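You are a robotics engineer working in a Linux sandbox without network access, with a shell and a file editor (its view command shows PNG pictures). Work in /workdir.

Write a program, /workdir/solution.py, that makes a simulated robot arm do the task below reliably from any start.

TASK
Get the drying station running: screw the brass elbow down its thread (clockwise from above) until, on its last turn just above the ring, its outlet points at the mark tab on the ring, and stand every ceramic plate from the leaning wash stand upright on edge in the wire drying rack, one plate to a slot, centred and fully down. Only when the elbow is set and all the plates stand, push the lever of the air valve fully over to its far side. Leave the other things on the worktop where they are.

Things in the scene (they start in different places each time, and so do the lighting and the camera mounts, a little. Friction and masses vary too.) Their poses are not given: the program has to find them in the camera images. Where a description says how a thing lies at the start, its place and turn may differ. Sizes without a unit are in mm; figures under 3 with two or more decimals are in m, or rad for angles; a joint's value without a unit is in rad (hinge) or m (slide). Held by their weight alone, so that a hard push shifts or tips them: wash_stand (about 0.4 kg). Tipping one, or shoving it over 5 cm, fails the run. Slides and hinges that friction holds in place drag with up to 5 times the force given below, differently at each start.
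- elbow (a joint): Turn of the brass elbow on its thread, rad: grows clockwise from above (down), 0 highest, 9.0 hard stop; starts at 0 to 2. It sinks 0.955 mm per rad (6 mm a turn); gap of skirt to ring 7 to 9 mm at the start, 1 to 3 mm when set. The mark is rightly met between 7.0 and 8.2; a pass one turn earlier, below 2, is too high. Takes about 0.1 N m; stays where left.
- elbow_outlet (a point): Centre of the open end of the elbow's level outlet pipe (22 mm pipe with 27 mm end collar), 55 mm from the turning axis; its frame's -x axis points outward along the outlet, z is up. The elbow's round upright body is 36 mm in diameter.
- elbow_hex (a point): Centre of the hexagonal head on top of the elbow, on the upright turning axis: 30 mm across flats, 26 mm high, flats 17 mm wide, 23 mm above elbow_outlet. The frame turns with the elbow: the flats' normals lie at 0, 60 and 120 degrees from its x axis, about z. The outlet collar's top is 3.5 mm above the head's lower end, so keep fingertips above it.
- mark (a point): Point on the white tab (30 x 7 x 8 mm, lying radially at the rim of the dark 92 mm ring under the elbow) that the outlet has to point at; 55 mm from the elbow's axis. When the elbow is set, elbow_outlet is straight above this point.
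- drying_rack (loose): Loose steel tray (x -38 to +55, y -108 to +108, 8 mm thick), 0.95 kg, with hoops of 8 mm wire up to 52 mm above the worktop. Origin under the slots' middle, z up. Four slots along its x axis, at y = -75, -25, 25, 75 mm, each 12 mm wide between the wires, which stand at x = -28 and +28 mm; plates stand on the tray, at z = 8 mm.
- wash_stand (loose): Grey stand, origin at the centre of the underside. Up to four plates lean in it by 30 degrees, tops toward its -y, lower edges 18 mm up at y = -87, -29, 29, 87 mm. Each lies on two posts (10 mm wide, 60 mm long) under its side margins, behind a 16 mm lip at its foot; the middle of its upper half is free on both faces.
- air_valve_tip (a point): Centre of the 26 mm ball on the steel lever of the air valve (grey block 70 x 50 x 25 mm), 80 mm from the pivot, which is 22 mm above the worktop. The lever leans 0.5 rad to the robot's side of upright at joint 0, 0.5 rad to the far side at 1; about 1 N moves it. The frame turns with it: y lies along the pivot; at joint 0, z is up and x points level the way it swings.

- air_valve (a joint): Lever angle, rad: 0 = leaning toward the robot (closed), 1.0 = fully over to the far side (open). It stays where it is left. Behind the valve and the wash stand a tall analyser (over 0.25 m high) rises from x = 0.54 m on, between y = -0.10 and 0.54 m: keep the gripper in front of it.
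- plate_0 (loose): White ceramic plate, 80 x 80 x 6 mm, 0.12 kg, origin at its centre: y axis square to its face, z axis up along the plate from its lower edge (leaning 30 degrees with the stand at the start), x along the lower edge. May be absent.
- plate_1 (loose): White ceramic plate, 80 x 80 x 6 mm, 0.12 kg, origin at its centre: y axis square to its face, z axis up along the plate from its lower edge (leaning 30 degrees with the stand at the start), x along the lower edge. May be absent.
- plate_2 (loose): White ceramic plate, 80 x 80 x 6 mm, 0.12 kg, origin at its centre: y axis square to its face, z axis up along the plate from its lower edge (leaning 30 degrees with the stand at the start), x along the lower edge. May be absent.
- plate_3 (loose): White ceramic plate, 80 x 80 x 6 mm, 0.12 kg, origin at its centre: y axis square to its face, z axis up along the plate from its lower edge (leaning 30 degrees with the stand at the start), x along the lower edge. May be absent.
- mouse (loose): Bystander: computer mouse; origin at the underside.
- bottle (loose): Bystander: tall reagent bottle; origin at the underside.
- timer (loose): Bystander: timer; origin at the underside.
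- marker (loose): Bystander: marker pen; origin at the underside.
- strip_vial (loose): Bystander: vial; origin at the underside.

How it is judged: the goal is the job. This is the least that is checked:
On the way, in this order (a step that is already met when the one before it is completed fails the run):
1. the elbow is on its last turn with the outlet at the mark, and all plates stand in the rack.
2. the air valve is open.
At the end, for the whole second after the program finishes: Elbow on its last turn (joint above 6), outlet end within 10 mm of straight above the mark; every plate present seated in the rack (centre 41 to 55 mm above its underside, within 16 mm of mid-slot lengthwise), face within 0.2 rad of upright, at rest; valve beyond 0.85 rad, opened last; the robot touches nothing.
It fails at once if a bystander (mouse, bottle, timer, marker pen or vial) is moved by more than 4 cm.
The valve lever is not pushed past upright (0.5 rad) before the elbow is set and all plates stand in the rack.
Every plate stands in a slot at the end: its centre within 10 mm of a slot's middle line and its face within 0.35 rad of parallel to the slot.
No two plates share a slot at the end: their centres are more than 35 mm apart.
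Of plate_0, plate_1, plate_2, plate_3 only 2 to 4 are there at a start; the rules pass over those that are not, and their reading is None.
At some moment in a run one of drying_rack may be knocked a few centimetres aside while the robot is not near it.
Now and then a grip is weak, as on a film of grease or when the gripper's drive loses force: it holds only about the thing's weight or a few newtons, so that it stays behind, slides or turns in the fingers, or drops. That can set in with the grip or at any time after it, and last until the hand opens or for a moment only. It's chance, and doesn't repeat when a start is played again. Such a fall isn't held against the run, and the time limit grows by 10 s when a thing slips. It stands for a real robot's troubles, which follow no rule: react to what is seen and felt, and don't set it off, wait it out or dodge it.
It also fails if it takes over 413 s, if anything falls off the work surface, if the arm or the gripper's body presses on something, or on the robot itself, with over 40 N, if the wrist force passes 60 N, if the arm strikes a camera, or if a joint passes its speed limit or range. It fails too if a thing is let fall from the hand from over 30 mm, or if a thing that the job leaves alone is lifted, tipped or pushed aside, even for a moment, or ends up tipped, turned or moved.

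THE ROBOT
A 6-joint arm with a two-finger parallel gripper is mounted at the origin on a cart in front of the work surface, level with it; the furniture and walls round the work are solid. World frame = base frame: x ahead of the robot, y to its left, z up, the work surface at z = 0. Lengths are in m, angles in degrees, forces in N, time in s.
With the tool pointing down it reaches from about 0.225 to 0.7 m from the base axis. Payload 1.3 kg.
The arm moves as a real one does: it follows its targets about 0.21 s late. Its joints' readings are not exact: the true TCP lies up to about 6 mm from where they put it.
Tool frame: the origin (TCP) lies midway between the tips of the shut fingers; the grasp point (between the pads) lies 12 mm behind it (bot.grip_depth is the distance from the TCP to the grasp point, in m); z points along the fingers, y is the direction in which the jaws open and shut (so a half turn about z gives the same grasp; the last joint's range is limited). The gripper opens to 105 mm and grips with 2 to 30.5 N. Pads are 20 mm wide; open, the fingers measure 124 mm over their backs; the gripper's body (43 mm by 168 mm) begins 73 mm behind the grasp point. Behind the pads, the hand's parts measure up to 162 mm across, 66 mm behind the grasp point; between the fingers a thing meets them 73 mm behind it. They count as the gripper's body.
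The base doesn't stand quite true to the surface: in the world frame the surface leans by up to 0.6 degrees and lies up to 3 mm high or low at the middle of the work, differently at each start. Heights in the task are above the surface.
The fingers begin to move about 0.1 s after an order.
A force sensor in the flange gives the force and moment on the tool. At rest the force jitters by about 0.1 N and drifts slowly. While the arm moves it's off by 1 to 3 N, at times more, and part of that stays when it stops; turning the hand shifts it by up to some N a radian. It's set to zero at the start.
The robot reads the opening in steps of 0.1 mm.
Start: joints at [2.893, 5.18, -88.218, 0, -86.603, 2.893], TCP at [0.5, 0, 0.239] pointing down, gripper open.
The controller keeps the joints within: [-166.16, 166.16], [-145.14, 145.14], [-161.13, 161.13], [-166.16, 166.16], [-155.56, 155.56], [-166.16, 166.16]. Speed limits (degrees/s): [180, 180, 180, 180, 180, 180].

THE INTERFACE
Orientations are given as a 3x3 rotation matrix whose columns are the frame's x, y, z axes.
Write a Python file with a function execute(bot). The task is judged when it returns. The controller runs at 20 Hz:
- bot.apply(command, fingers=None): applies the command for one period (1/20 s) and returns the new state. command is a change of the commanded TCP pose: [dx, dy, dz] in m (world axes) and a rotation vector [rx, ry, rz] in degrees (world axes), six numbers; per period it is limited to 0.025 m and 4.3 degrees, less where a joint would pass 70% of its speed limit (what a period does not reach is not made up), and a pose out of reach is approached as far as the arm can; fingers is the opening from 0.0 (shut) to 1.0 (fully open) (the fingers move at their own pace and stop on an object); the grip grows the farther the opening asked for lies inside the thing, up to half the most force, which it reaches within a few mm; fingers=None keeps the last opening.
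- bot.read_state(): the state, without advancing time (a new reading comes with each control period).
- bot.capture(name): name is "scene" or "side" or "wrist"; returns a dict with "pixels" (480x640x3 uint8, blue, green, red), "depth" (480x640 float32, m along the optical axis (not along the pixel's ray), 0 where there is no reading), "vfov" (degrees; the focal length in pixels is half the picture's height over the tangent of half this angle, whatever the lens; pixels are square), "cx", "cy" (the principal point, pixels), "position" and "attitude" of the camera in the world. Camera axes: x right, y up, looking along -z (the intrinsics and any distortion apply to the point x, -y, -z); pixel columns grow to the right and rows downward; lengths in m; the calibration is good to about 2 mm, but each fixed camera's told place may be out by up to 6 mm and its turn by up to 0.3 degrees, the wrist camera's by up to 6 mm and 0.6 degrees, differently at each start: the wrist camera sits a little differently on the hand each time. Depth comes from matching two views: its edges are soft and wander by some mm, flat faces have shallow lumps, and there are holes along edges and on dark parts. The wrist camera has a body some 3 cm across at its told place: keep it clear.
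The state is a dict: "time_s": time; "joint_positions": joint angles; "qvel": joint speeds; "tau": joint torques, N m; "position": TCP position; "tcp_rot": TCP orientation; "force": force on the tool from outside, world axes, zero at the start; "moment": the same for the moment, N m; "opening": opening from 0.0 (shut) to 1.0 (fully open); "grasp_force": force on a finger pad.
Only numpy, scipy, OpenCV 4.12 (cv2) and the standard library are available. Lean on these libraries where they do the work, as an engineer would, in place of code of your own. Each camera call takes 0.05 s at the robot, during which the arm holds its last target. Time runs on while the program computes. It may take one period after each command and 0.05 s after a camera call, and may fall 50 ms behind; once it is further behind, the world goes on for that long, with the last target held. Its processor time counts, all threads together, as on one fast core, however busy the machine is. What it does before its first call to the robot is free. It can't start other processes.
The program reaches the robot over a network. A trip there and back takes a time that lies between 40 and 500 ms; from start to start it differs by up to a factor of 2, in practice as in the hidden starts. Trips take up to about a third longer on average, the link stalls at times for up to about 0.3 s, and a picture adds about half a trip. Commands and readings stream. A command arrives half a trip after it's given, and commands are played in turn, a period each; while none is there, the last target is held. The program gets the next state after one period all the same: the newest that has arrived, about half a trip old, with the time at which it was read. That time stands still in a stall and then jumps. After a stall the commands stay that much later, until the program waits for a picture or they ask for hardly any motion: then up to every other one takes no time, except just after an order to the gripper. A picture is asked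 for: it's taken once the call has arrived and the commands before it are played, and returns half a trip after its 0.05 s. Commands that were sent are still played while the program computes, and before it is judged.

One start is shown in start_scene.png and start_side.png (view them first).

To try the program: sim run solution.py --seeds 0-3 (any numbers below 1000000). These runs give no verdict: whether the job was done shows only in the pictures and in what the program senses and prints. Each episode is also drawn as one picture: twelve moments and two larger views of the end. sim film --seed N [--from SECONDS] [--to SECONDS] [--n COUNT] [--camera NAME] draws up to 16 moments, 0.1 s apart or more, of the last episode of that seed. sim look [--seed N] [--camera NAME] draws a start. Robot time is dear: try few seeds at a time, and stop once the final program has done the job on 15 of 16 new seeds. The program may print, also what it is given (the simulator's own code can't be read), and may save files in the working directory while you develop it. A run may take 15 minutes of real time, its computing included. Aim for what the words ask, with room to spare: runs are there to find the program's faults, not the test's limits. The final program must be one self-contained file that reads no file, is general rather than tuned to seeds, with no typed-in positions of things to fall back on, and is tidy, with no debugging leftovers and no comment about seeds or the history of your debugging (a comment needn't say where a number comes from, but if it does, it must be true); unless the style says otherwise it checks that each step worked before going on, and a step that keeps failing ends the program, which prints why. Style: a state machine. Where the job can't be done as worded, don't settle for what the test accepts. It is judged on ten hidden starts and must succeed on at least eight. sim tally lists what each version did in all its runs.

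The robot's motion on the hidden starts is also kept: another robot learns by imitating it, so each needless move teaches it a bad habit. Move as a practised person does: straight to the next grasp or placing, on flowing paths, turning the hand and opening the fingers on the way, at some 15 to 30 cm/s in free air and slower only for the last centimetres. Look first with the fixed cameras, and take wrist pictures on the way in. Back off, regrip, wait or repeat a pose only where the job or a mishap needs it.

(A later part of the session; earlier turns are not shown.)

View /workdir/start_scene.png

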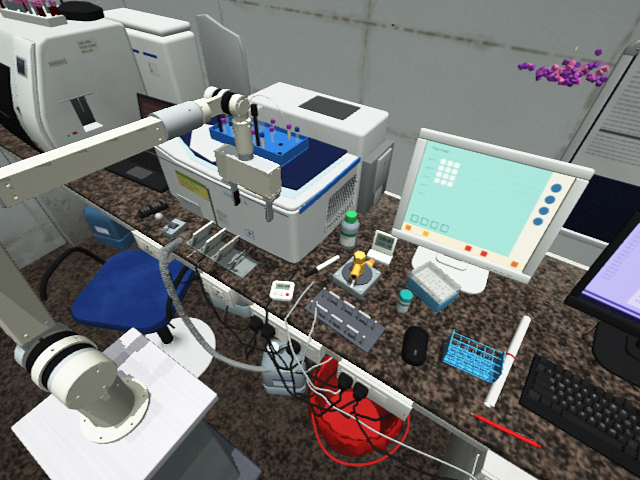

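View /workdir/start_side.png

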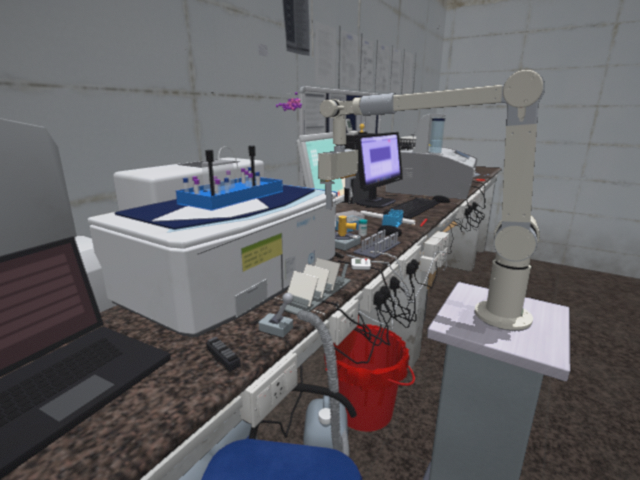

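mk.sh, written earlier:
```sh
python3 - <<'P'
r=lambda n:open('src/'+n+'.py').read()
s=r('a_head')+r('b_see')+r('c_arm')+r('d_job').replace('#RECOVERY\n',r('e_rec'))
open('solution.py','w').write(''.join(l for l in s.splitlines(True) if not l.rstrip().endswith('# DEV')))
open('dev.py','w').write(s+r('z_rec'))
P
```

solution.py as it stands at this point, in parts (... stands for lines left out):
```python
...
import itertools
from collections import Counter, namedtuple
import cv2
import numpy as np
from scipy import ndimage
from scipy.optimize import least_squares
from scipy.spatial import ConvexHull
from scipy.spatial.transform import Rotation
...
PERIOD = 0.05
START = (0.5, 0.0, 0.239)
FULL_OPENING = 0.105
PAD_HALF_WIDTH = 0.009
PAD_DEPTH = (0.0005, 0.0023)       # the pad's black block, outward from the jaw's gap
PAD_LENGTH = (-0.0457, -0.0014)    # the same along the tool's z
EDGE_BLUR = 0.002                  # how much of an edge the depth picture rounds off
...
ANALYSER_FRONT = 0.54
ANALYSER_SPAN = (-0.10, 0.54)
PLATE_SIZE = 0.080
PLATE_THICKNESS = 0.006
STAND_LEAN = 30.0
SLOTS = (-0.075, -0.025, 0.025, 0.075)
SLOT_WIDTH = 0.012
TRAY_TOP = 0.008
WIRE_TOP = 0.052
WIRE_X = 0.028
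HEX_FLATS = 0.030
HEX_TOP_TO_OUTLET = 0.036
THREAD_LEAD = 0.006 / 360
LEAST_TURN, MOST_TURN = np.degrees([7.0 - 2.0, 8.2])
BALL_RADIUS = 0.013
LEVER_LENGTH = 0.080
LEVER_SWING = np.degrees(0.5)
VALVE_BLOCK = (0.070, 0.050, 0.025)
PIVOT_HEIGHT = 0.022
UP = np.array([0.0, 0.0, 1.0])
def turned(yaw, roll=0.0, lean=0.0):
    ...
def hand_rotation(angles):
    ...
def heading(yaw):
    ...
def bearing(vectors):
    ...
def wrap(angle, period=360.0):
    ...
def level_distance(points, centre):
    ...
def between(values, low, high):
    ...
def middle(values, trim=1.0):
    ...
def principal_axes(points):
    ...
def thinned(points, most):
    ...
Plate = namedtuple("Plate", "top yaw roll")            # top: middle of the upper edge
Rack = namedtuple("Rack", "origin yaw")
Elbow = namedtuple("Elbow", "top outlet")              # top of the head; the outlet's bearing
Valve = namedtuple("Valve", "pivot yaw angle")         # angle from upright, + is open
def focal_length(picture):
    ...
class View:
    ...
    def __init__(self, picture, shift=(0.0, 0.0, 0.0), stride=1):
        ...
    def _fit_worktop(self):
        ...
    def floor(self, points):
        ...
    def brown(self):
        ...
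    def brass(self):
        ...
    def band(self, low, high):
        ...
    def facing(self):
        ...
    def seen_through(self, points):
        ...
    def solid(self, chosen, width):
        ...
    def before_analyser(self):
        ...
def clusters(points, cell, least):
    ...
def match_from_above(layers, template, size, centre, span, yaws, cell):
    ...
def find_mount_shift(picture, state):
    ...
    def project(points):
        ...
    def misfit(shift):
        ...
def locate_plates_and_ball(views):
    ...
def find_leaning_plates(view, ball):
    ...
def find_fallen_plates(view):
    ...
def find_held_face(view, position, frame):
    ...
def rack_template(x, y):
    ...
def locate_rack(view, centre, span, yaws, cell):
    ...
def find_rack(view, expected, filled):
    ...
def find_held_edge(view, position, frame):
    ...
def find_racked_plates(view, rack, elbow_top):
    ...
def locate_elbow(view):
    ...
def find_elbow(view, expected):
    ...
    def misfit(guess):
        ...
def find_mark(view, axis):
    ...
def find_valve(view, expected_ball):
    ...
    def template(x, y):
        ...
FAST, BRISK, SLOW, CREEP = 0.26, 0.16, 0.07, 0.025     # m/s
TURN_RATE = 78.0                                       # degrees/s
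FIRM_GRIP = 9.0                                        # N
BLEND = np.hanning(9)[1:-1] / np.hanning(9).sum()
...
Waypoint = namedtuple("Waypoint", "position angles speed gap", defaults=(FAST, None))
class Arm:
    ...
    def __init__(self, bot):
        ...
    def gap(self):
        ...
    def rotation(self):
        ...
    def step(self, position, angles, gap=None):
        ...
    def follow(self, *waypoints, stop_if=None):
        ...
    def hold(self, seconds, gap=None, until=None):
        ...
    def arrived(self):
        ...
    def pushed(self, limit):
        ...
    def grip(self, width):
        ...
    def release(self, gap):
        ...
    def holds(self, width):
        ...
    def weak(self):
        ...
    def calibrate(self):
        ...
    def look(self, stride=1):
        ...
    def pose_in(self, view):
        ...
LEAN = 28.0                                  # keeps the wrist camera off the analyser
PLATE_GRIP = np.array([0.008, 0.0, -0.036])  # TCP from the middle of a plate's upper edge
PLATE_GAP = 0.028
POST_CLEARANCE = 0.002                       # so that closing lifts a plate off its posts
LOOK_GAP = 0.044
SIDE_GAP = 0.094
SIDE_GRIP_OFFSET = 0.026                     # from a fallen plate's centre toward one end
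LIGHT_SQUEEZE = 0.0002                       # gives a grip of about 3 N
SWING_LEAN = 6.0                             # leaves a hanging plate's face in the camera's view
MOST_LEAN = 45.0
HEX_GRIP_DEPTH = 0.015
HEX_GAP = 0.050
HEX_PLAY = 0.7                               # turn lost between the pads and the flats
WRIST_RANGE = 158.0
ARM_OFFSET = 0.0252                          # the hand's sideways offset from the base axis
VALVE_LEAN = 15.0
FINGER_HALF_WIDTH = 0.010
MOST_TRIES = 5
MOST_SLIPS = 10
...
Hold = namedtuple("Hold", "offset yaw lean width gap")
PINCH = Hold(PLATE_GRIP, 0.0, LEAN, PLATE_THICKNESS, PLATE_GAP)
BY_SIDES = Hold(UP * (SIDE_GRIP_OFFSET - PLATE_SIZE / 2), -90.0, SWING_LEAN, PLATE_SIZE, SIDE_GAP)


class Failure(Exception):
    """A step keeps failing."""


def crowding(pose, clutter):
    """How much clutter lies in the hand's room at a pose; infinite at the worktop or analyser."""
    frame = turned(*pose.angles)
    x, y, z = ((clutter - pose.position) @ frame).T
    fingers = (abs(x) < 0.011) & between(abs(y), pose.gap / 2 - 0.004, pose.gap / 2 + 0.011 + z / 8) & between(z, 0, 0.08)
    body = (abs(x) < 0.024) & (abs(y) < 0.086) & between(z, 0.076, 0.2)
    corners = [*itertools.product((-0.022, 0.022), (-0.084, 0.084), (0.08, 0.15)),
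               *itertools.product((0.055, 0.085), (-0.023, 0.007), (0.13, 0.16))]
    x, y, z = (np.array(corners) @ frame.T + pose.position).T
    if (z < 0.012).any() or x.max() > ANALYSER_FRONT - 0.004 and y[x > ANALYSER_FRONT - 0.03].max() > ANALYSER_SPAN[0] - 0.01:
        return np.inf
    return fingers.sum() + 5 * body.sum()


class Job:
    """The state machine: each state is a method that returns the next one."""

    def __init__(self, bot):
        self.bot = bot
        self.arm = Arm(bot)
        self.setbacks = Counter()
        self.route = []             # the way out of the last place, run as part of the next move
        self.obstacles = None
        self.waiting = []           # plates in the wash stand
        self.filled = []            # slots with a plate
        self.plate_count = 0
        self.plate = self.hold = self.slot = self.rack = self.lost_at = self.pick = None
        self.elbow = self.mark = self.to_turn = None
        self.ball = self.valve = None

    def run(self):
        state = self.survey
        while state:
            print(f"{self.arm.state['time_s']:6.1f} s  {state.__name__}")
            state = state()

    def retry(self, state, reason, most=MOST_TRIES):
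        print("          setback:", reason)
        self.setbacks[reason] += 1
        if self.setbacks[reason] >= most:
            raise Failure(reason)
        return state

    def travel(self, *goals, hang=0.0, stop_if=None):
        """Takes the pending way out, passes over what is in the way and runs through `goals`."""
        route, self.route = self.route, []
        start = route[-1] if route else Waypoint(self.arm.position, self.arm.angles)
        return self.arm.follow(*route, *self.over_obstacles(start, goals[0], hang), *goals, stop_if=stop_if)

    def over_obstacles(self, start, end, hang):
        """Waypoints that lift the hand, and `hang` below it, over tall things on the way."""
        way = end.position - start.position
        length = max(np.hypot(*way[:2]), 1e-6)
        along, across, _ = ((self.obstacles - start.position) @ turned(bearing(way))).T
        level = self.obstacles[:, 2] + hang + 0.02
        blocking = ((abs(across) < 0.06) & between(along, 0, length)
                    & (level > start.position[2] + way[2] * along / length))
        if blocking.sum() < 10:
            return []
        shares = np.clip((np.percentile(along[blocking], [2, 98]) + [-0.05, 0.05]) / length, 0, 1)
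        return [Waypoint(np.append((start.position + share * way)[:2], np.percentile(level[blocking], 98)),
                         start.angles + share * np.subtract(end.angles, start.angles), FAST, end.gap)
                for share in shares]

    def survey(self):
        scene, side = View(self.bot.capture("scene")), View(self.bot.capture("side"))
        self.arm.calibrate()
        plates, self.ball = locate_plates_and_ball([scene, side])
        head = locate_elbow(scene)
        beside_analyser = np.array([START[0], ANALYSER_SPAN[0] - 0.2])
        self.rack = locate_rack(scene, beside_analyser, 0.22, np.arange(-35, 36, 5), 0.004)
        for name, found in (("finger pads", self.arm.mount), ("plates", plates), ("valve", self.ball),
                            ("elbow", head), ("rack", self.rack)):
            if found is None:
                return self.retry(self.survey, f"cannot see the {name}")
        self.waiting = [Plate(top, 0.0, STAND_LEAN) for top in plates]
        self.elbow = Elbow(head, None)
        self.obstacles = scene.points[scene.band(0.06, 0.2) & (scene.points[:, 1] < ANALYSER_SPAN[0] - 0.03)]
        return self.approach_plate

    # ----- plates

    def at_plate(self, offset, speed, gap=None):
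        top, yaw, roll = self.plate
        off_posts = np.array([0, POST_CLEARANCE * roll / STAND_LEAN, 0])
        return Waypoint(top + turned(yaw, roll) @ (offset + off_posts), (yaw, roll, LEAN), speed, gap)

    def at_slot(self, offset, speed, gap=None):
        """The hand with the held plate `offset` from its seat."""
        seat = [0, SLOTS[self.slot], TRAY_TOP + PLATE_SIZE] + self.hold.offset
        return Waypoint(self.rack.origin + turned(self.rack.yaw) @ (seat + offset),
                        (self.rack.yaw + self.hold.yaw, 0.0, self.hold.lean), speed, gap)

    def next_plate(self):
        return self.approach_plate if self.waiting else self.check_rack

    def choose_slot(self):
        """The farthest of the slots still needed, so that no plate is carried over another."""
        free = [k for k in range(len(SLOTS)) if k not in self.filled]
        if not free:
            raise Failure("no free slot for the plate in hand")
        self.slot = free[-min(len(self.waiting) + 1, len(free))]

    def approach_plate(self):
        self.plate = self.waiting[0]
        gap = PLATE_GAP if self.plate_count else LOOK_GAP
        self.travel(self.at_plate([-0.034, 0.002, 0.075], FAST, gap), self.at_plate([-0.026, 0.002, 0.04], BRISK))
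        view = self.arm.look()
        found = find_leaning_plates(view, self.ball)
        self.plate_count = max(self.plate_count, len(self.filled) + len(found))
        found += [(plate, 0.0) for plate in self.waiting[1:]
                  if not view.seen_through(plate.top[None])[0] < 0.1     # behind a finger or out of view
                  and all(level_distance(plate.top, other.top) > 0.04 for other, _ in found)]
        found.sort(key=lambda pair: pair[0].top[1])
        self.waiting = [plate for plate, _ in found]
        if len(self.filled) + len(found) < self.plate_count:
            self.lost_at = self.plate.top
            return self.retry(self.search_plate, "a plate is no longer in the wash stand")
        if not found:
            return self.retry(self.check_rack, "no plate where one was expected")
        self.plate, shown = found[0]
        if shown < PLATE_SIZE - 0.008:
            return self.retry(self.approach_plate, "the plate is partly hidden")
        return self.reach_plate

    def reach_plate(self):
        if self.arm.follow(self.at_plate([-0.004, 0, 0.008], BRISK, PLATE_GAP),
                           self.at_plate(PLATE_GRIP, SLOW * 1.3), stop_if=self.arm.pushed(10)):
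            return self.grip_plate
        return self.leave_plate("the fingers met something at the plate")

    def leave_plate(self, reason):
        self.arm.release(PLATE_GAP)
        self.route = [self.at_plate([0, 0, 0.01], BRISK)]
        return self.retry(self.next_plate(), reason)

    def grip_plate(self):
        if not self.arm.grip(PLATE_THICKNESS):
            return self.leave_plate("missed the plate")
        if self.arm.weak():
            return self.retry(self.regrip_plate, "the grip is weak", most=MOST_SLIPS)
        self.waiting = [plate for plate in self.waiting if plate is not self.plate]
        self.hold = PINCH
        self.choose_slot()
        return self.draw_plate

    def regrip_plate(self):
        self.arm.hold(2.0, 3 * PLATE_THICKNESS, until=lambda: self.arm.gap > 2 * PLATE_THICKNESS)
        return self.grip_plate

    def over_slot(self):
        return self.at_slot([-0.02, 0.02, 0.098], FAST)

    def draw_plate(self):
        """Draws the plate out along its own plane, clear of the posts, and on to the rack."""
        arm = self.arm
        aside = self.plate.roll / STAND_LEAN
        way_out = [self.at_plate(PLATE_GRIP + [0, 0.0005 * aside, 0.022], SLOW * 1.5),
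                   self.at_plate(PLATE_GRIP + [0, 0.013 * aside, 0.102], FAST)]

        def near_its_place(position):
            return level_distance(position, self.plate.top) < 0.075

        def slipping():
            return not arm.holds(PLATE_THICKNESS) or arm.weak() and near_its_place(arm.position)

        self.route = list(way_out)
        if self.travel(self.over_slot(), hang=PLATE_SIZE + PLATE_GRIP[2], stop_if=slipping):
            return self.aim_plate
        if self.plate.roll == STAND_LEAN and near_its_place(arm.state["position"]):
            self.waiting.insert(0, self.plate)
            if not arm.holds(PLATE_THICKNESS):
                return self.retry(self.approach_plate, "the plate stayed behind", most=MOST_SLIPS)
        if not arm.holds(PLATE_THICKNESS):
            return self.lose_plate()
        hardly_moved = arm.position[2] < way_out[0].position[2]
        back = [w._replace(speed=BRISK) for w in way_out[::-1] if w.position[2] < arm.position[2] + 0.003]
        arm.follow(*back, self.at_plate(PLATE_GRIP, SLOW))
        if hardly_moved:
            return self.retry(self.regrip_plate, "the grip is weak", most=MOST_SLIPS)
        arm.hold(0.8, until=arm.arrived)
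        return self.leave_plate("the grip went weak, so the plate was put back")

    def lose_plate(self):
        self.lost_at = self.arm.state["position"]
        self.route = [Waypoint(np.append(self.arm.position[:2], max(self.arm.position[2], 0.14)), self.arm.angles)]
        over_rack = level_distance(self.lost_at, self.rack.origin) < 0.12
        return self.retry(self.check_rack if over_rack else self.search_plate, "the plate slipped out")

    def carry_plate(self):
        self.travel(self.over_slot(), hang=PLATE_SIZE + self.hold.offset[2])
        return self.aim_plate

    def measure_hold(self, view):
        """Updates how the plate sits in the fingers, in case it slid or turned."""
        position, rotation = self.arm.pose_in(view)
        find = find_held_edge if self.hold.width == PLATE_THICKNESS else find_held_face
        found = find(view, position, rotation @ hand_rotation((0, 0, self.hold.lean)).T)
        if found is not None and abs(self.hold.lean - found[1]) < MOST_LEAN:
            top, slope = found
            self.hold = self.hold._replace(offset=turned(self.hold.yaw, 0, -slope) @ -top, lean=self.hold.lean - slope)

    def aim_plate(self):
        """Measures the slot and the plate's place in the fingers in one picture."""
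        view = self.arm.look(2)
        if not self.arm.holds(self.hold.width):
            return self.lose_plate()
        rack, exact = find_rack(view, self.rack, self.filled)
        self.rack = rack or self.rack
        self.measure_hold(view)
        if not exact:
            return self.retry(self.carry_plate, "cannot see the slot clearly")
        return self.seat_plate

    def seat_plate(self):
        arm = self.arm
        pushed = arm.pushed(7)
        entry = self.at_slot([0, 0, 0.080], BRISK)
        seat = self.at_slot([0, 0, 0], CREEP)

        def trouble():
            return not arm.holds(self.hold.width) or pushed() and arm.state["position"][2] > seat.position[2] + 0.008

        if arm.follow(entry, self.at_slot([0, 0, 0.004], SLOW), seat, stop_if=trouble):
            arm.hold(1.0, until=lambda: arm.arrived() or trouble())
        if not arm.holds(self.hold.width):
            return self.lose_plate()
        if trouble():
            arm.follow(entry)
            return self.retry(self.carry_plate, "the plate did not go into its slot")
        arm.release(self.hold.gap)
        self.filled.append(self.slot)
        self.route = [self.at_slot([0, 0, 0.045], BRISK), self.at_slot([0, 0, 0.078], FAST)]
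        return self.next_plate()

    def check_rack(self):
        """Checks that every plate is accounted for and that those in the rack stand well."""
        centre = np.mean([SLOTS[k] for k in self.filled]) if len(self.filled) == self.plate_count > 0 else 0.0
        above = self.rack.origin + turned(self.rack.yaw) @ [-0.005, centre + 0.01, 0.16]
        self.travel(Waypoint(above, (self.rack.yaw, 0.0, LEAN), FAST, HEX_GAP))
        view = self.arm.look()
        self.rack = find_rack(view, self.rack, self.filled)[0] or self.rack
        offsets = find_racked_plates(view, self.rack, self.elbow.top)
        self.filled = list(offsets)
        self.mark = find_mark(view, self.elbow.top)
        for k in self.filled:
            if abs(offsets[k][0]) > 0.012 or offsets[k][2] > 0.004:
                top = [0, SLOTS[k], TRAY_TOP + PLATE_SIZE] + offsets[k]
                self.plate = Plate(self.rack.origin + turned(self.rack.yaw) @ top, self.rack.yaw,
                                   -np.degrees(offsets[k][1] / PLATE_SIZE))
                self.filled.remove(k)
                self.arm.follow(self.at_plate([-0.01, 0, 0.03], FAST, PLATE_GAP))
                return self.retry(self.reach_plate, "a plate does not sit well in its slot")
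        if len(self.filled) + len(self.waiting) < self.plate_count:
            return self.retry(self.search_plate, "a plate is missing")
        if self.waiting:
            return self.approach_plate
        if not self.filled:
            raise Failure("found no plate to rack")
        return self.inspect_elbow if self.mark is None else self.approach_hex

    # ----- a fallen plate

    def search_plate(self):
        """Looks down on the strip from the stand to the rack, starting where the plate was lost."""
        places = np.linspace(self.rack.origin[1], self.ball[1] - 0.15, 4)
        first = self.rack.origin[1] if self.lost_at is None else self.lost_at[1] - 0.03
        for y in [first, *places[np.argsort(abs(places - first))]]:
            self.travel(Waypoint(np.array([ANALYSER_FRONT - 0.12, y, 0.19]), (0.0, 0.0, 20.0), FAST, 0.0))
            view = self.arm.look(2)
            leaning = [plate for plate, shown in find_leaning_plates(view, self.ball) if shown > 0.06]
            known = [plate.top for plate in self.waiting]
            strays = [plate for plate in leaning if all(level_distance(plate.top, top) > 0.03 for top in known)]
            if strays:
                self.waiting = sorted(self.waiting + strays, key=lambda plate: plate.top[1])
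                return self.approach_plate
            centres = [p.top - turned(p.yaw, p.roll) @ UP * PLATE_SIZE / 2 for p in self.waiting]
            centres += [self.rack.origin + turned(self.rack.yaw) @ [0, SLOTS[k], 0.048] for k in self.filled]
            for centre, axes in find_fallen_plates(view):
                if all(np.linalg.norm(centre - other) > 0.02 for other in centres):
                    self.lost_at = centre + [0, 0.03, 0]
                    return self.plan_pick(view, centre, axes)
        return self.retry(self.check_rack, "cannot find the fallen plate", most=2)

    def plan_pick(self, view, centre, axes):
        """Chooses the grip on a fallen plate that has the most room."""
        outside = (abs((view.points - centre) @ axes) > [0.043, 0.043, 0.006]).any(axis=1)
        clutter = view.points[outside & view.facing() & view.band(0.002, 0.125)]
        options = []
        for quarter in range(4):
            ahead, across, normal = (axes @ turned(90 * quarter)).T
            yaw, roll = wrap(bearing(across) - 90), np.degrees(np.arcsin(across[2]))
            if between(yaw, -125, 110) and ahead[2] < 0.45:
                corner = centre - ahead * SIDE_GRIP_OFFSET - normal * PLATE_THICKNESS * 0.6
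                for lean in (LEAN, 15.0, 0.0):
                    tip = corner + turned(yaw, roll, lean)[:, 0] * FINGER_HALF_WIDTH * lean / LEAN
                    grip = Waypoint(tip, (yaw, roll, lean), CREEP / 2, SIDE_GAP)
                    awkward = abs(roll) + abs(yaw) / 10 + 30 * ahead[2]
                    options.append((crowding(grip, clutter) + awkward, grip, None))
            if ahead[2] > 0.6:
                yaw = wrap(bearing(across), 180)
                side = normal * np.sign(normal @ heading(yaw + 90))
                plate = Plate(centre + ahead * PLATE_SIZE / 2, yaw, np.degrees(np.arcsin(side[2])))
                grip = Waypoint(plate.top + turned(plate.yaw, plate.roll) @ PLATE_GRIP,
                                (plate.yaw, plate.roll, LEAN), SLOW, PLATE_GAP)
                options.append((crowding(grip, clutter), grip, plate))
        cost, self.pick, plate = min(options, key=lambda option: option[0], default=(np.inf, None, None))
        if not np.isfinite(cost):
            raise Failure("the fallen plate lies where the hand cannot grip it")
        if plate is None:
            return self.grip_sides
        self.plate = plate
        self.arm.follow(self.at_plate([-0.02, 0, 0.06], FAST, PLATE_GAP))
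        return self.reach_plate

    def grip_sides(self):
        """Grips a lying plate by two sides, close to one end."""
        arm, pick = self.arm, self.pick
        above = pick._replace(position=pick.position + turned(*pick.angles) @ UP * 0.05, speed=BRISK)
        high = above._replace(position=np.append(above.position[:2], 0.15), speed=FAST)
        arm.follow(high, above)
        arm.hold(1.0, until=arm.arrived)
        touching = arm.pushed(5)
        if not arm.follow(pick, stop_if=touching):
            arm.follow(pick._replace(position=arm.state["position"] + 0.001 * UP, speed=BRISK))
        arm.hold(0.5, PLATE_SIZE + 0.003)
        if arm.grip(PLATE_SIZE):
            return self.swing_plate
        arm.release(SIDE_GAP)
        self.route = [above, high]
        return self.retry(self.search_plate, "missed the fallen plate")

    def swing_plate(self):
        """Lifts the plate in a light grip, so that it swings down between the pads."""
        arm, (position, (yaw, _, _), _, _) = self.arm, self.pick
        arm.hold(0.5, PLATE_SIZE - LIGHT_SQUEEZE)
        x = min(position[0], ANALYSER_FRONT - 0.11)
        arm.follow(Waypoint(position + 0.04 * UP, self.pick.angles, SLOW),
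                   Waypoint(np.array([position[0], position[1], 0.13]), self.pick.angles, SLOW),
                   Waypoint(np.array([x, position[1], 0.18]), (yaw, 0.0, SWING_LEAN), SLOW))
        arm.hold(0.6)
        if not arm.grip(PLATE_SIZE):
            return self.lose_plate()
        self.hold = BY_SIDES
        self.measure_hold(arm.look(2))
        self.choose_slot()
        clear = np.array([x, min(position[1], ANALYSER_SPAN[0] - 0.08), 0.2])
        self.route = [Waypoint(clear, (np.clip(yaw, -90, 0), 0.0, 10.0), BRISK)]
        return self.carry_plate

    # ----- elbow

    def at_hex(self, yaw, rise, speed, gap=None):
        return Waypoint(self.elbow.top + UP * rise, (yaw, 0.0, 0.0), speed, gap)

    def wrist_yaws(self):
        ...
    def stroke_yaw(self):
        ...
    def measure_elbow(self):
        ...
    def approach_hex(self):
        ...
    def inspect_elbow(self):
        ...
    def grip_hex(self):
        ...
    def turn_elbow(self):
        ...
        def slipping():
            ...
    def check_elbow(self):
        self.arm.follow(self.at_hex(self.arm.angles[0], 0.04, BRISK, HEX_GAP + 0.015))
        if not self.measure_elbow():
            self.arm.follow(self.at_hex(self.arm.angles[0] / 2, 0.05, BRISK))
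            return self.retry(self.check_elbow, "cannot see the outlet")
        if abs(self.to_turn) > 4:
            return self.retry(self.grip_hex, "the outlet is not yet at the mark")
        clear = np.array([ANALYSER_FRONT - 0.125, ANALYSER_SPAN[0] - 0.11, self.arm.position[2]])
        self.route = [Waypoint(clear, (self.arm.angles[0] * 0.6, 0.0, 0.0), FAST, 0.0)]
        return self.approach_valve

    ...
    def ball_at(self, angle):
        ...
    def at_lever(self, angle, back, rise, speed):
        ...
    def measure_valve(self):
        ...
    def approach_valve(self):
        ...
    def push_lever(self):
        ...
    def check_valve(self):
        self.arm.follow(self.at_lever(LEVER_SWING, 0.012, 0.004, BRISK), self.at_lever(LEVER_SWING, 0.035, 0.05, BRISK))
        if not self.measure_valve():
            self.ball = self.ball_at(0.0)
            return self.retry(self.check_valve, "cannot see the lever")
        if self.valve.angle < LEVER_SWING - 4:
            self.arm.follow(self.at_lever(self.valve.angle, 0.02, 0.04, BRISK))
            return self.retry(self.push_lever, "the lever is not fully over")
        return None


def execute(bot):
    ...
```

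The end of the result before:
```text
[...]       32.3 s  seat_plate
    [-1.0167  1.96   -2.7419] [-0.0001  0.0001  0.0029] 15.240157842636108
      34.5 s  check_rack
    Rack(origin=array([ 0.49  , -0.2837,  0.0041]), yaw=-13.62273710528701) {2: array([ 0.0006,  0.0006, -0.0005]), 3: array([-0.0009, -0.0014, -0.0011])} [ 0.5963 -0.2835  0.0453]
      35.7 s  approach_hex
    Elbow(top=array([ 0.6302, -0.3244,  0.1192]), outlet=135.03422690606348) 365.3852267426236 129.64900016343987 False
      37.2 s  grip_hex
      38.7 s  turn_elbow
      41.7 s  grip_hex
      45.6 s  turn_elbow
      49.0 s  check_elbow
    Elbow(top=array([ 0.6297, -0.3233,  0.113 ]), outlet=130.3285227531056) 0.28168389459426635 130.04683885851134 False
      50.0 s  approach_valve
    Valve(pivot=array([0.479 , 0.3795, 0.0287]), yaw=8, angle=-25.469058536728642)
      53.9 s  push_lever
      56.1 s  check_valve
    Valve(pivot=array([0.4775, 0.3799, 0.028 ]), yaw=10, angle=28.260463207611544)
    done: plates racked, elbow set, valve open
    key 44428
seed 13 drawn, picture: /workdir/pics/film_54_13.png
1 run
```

```bash
cd /workdir && awk 'length>120{print FILENAME": "FNR": "length}' solution.py; python3 - <<'P'
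import re,ast
s=open('solution.py').read()
names=set(re.findall(r'\b[A-Z][A-Z_]{2,}\b',s))|{n.name for n in ast.walk(ast.parse(s)) if isinstance(n,ast.FunctionDef)}
print([n for n in names if len(re.findall(r'\b'+n+r'\b',s))<2])
P
grep -n -i "seed\|DEV\|open(\|debug" solution.py; sed -n '/def check_rack/,/def search_plate/p' solution.py | tail -8; grep -n -B3 "# ----- elbow" solution.py
```

View /workdir/pics/film_54_13.png

```text
solution.py: 649: 122
solution.py: 654: 126
['ZXY', 'TM_CCORR', 'CHAIN_APPROX_NONE', 'execute', 'RETR_EXTERNAL', 'MORPH_GRADIENT']
293:        seed = points[untried][untried.sum() // 2]
294:        reach = np.linalg.norm(points - seed, axis=1)
            return self.approach_plate
        if not self.filled:
            raise Failure("found no plate to rack")
        return self.inspect_elbow if self.mark is None else self.approach_hex

    # ----- a fallen plate

    def search_plate(self):
992-        self.route = [Waypoint(clear, (np.clip(yaw, -90, 0), 0.0, 10.0), BRISK)]
993-        return self.carry_plate
994-
995:    # ----- elbow
```

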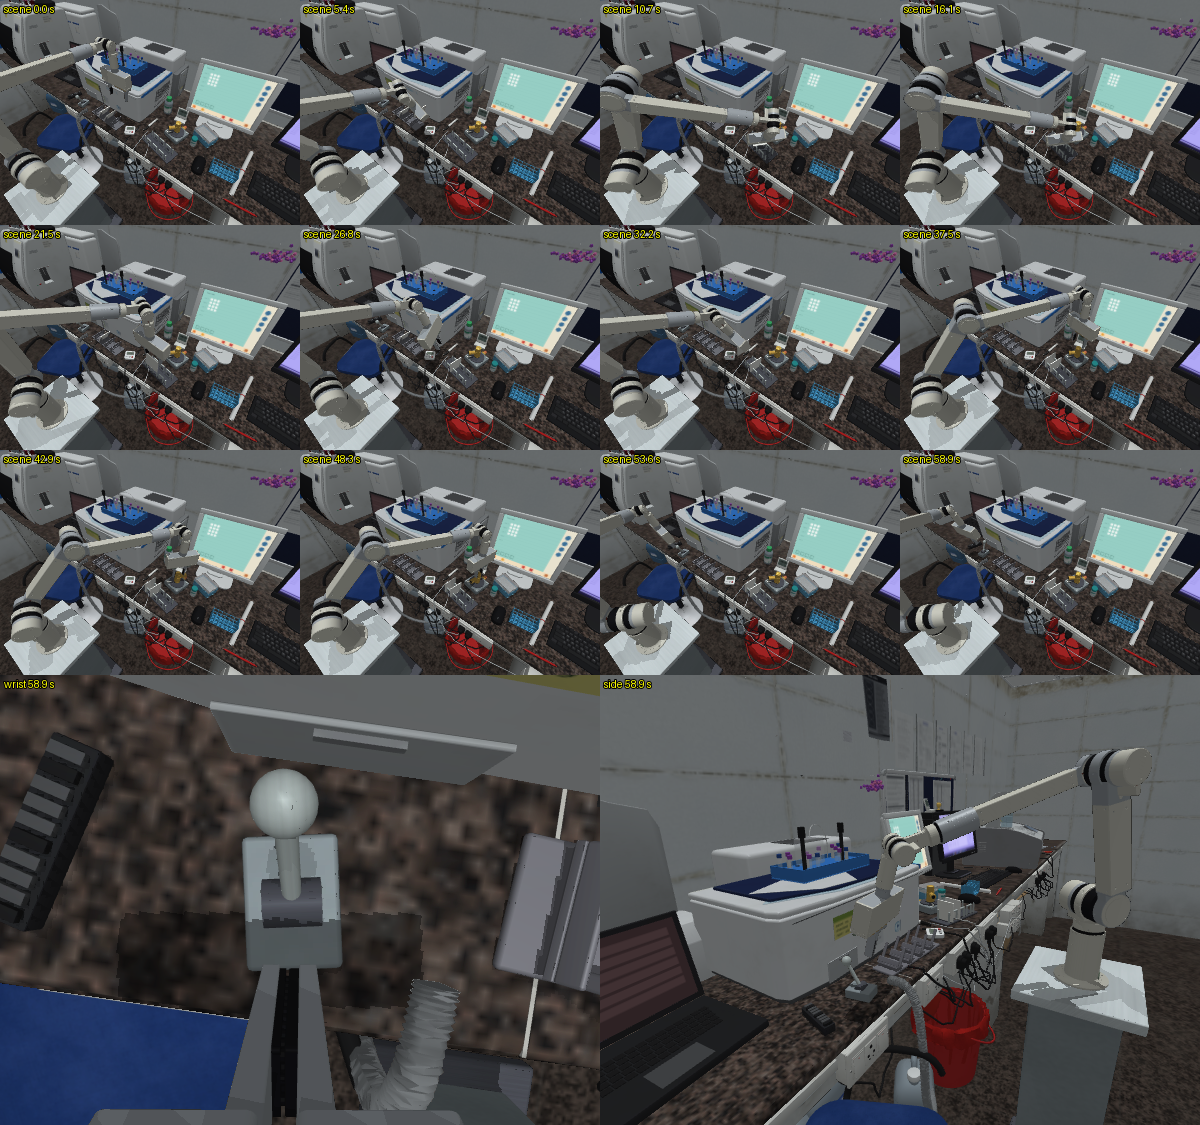

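```bash
cd /workdir && python3 - <<'P'
def sub(f,a,b):
    s=open(f).read(); assert a in s,(f,a); open(f,'w').write(s.replace(a,b))
sub('src/b_see.py','seed = points[untried]','probe = points[untried]')
sub('src/b_see.py','points - seed,','points - probe,')
sub('src/d_job.py','''    fingers = (abs(x) < 0.011) & between(abs(y), pose.gap / 2 - 0.004, pose.gap / 2 + 0.011 + z / 8) & between(z, 0, 0.08)
''','''    fingers = (abs(x) < 0.011) & between(abs(y) - pose.gap / 2, -0.004, 0.011 + z / 8) & between(z, 0, 0.08)
''')
sub('src/d_job.py','''    if (z < 0.012).any() or x.max() > ANALYSER_FRONT - 0.004 and y[x > ANALYSER_FRONT - 0.03].max() > ANALYSER_SPAN[0] - 0.01:
        return np.inf
    return fingers.sum() + 5 * body.sum()
''','''    at_analyser = x.max() > ANALYSER_FRONT - 0.004 and y[x > ANALYSER_FRONT - 0.03].max() > ANALYSER_SPAN[0] - 0.01
    return np.inf if at_analyser or z.min() < 0.012 else fingers.sum() + 5 * body.sum()
''')
sub('src/d_job.py','''    def retry(self, state, reason, most=MOST_TRIES):
        print("          setback:", reason)
''','''    def retry(self, state, reason, most=MOST_TRIES):
        report(f"setback: {reason}")
''')
sub('src/d_job.py','''def crowding(''','''def report(finding):
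    print(" " * 12 + finding)


def crowding(''')
sub('src/d_job.py','''        for k in self.filled:
            if abs(offsets[k][0])''','''        for k in self.filled:
            report("slot {}: plate off by {:+.0f} mm along, {:+.0f} across, {:+.0f} up".format(k, *offsets[k] * 1000))
            if abs(offsets[k][0])''')
sub('src/d_job.py','''        if abs(self.to_turn) > 4:
''','''        report(f"outlet {self.to_turn:+.1f} degrees short of the mark")
        if abs(self.to_turn) > 4:
''')
sub('src/d_job.py','''        if self.valve.angle < LEVER_SWING - 4:
''','''        report(f"lever {self.valve.angle:.1f} degrees past upright")
        if self.valve.angle < LEVER_SWING - 4:
''')
sub('src/d_job.py','''        self.rack = rack or self.rack
        self.measure_hold(view)
''','''        if rack and level_distance(rack.origin, self.rack.origin) > 0.012:
            report(f"the rack stands {level_distance(rack.origin, self.rack.origin) * 1000:.0f} mm from where it was")
        self.rack = rack or self.rack
        self.measure_hold(view)
''')
P
sh mk.sh; awk 'length>120{print FILENAME": "FNR": "length}' solution.py; sim run solution.py --seeds 200-203 > f1.log; grep -v "^ *[0-9.]* s  " f1.log | cut -c1-200
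```

```text
seed 200: ran (61.24 s, 0.28 s of it while the program computed)
  peaks (forces smoothed over 0.04 s; joint_speed as a share of its limit): {'wrist_N': 9.89, 'joint_speed': 0.49}
  printed:
                slot 0: plate off by -1 mm along, +9 across, +1 up
                slot 1: plate off by +0 mm along, +10 across, +1 up
                slot 2: plate off by -1 mm along, +9 across, -0 up
                slot 3: plate off by -1 mm along, +9 across, -1 up
                outlet +2.2 degrees short of the mark
                lever 27.2 degrees past upright
    done: plates racked, elbow set, valve open
seed 201: ran (48.95 s, 0.3 s of it while the program computed)
  peaks (forces smoothed over 0.04 s; joint_speed as a share of its limit): {'wrist_N': 7.34, 'joint_speed': 0.53}
  printed:
                the rack stands 12 mm from where it was
                slot 1: plate off by -3 mm along, -1 across, +0 up
                slot 2: plate off by -2 mm along, -1 across, +0 up
                slot 3: plate off by -3 mm along, -2 across, -0 up
                outlet -2.3 degrees short of the mark
                lever 28.2 degrees past upright
    done: plates racked, elbow set, valve open
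seed 202: ran (67.06 s, 0.19 s of it while the program computed)
  peaks (forces smoothed over 0.04 s; joint_speed as a share of its limit): {'wrist_N': 11.45, 'joint_speed': 0.44}
  printed:
                the rack stands 14 mm from where it was
                the rack stands 25 mm from where it was
                slot 0: plate off by +3 mm along, +3 across, +1 up
                slot 1: plate off by +4 mm along, +2 across, +0 up
                slot 2: plate off by -1 mm along, +1 across, -0 up
                slot 3: plate off by -0 mm along, +1 across, -1 up
                outlet -1.8 degrees short of the mark
                lever 27.8 degrees past upright
    done: plates racked, elbow set, valve open
seed 203: ran (45.02 s, 0.25 s of it while the program computed)
  peaks (forces smoothed over 0.04 s; joint_speed as a share of its limit): {'wrist_N': 8.42, 'joint_speed': 0.5}
  printed:
                the rack stands 17 mm from where it was
                slot 2: plate off by -0 mm along, +0 across, -0 up
                slot 3: plate off by -2 mm along, -1 across, -1 up
                outlet +0.2 degrees short of the mark
                lever 28.0 degrees past upright
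    done: plates racked, elbow set, valve open
seed 200 drawn, picture: /workdir/pics/film_58_200.png
seed 201 drawn, picture: /workdir/pics/film_58_201.png
seed 202 drawn, picture: /workdir/pics/film_58_202.png
seed 203 drawn, picture: /workdir/pics/film_58_203.png
4 run
```

View /workdir/pics/film_58_200.png

```bash
cd /workdir && sed -n 1,40p f1.log; sim film --seed 200 --from 34 --to 44 --n 6 --camera wrist
```

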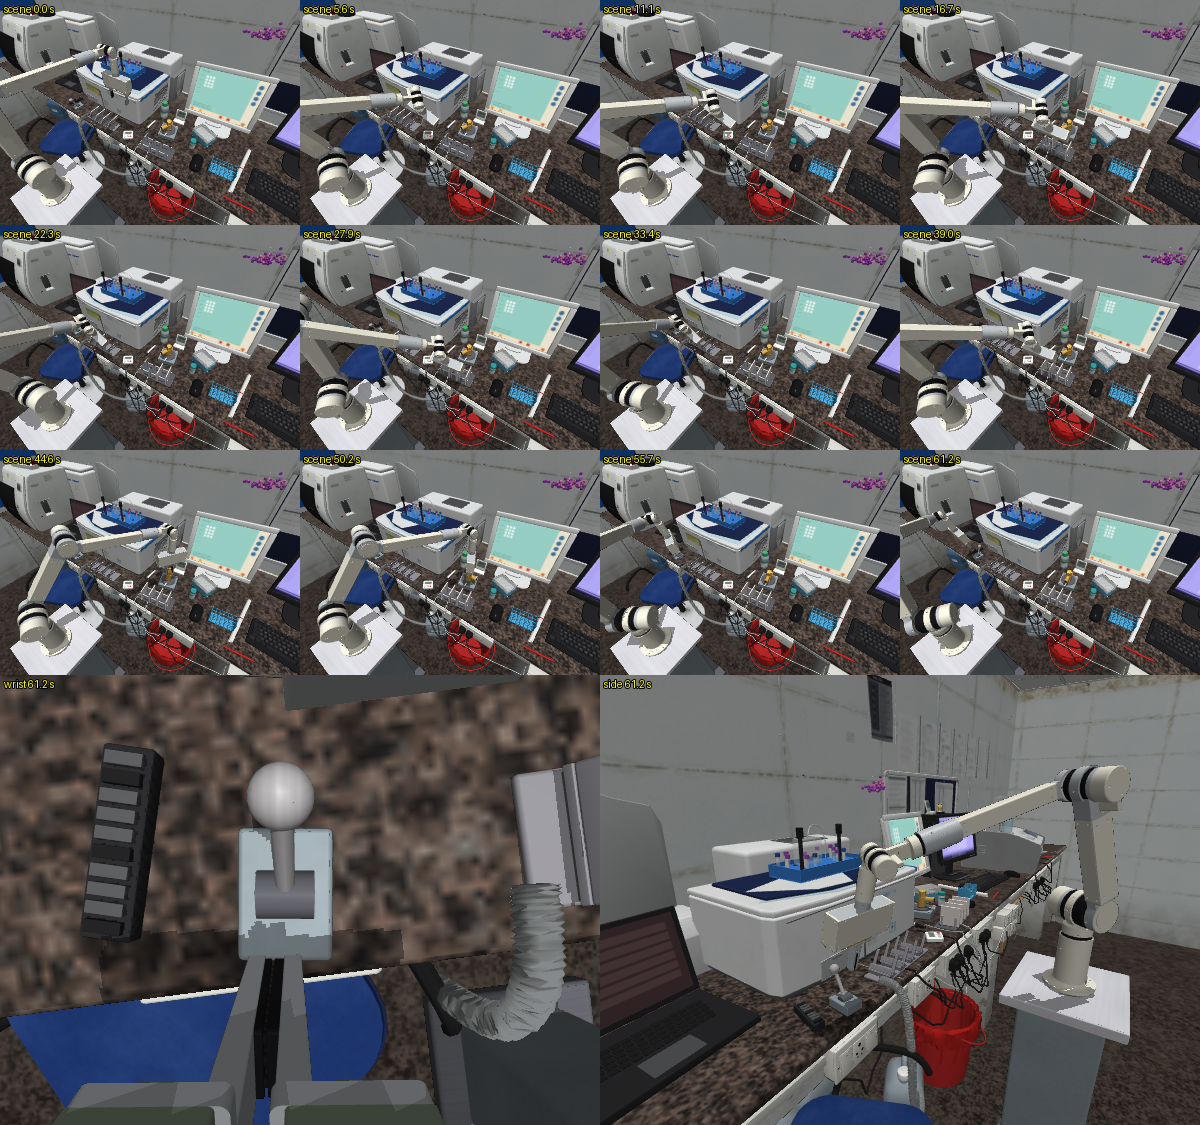

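```text
seed 200: ran (61.24 s, 0.28 s of it while the program computed)
  peaks (forces smoothed over 0.04 s; joint_speed as a share of its limit): {'wrist_N': 9.89, 'joint_speed': 0.49}
  printed:
       0.0 s  survey
       0.0 s  approach_plate
       2.5 s  reach_plate
       3.5 s  grip_plate
       4.2 s  draw_plate
       6.4 s  aim_plate
       6.7 s  seat_plate
       9.0 s  approach_plate
      12.0 s  reach_plate
      13.0 s  grip_plate
      13.6 s  draw_plate
      15.9 s  aim_plate
      16.3 s  seat_plate
      18.5 s  approach_plate
      21.5 s  reach_plate
      22.6 s  grip_plate
      23.2 s  draw_plate
      25.4 s  aim_plate
      26.0 s  seat_plate
      28.2 s  approach_plate
      31.2 s  reach_plate
      32.3 s  grip_plate
      32.9 s  draw_plate
      35.2 s  aim_plate
      35.6 s  seat_plate
      37.9 s  check_rack
                slot 0: plate off by -1 mm along, +9 across, +1 up
                slot 1: plate off by +0 mm along, +10 across, +1 up
                slot 2: plate off by -1 mm along, +9 across, -0 up
                slot 3: plate off by -1 mm along, +9 across, -1 up
      39.4 s  approach_hex
      40.8 s  grip_hex
      42.3 s  turn_elbow
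      45.5 s  grip_hex
      48.8 s  turn_elbow
      51.4 s  check_elbow
                outlet +2.2 degrees short of the mark
picture: /workdir/pics/part_4_200.png
```

View /workdir/pics/part_4_200.png

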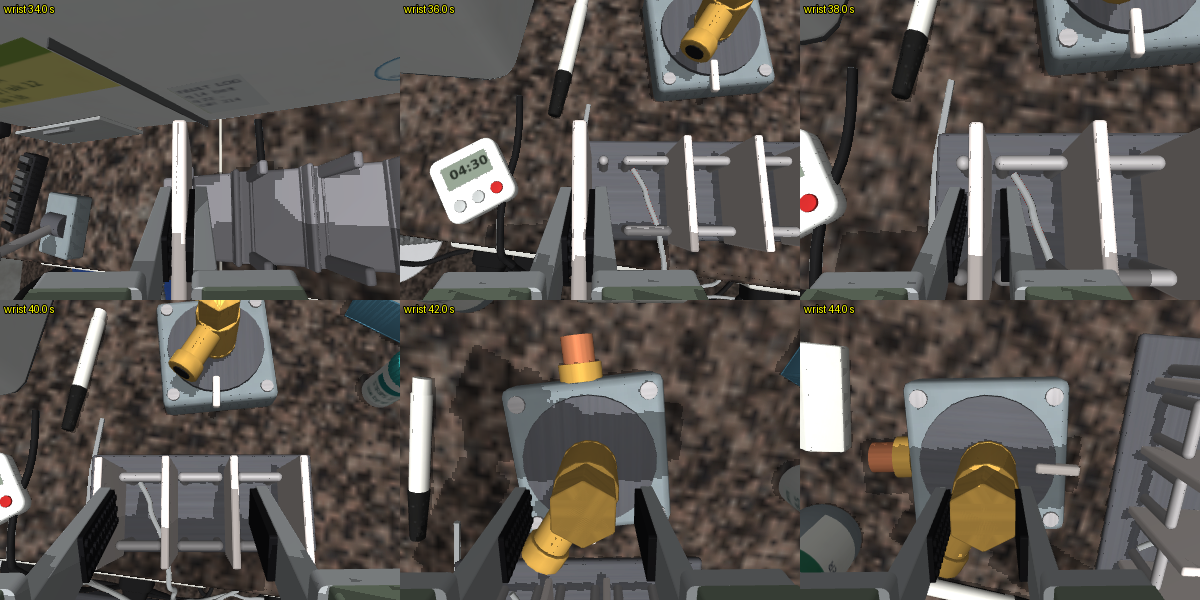

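```bash
cd /workdir && python3 - <<'P'
def sub(f,a,b):
    s=open(f).read(); assert a in s,(f,a); open(f,'w').write(s.replace(a,b))
sub('src/d_job.py','''        self.rack = find_rack(view, self.rack, self.filled)[0] or self.rack
''','''        if len(self.filled) < len(SLOTS):       # only an open slot pins the rack down
            self.rack = find_rack(view, self.rack, self.filled)[0] or self.rack
''')
sub('src/d_job.py','outlet {self.to_turn:+.1f} degrees short of the mark','outlet {abs(self.to_turn):.1f} degrees from the mark')
P
sh mk.sh; sim run solution.py --seeds 204-207 > f2.log; grep -v "^ *[0-9.]* s  " f2.log | cut -c1-200
```

```text
seed 204: ran (41.05 s, 0.62 s of it while the program computed)
  peaks (forces smoothed over 0.04 s; joint_speed as a share of its limit): {'wrist_N': 12.49, 'joint_speed': 0.56}
  printed:
                the rack stands 12 mm from where it was
                slot 2: plate off by -0 mm along, +0 across, -0 up
                slot 3: plate off by -2 mm along, -0 across, -0 up
                outlet 1.0 degrees from the mark
                lever 28.2 degrees past upright
    done: plates racked, elbow set, valve open
seed 205: ran (62.25 s, 0.28 s of it while the program computed)
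  peaks (forces smoothed over 0.04 s; joint_speed as a share of its limit): {'wrist_N': 12.11, 'joint_speed': 0.5}
  printed:
                the rack stands 13 mm from where it was
                slot 0: plate off by -1 mm along, -1 across, -0 up
                slot 1: plate off by -1 mm along, -1 across, -0 up
                slot 2: plate off by -2 mm along, -1 across, -1 up
                slot 3: plate off by -2 mm along, -2 across, -2 up
                outlet 1.1 degrees from the mark
                lever 27.8 degrees past upright
    done: plates racked, elbow set, valve open
seed 206: ran (62.19 s, 0.48 s of it while the program computed)
  peaks (forces smoothed over 0.04 s; joint_speed as a share of its limit): {'wrist_N': 10.87, 'joint_speed': 0.44}
  printed:
                slot 0: plate off by -3 mm along, -1 across, -0 up
                slot 1: plate off by -2 mm along, +0 across, -1 up
                slot 2: plate off by -2 mm along, -1 across, -1 up
                slot 3: plate off by -1 mm along, -1 across, -2 up
                outlet 0.5 degrees from the mark
                lever 27.9 degrees past upright
    done: plates racked, elbow set, valve open
seed 207: ran (52.58 s, 0.31 s of it while the program computed)
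  peaks (forces smoothed over 0.04 s; joint_speed as a share of its limit): {'wrist_N': 7.01, 'joint_speed': 0.47}
  printed:
                the rack stands 42 mm from where it was
                slot 1: plate off by -1 mm along, +0 across, -0 up
                slot 2: plate off by -0 mm along, +0 across, -0 up
                slot 3: plate off by +0 mm along, -1 across, -0 up
                outlet 0.1 degrees from the mark
                lever 28.5 degrees past upright
    done: plates racked, elbow set, valve open
seed 204 drawn, picture: /workdir/pics/film_62_204.png
seed 205 drawn, picture: /workdir/pics/film_62_205.png
seed 206 drawn, picture: /workdir/pics/film_62_206.png
seed 207 drawn, picture: /workdir/pics/film_62_207.png
4 run
```

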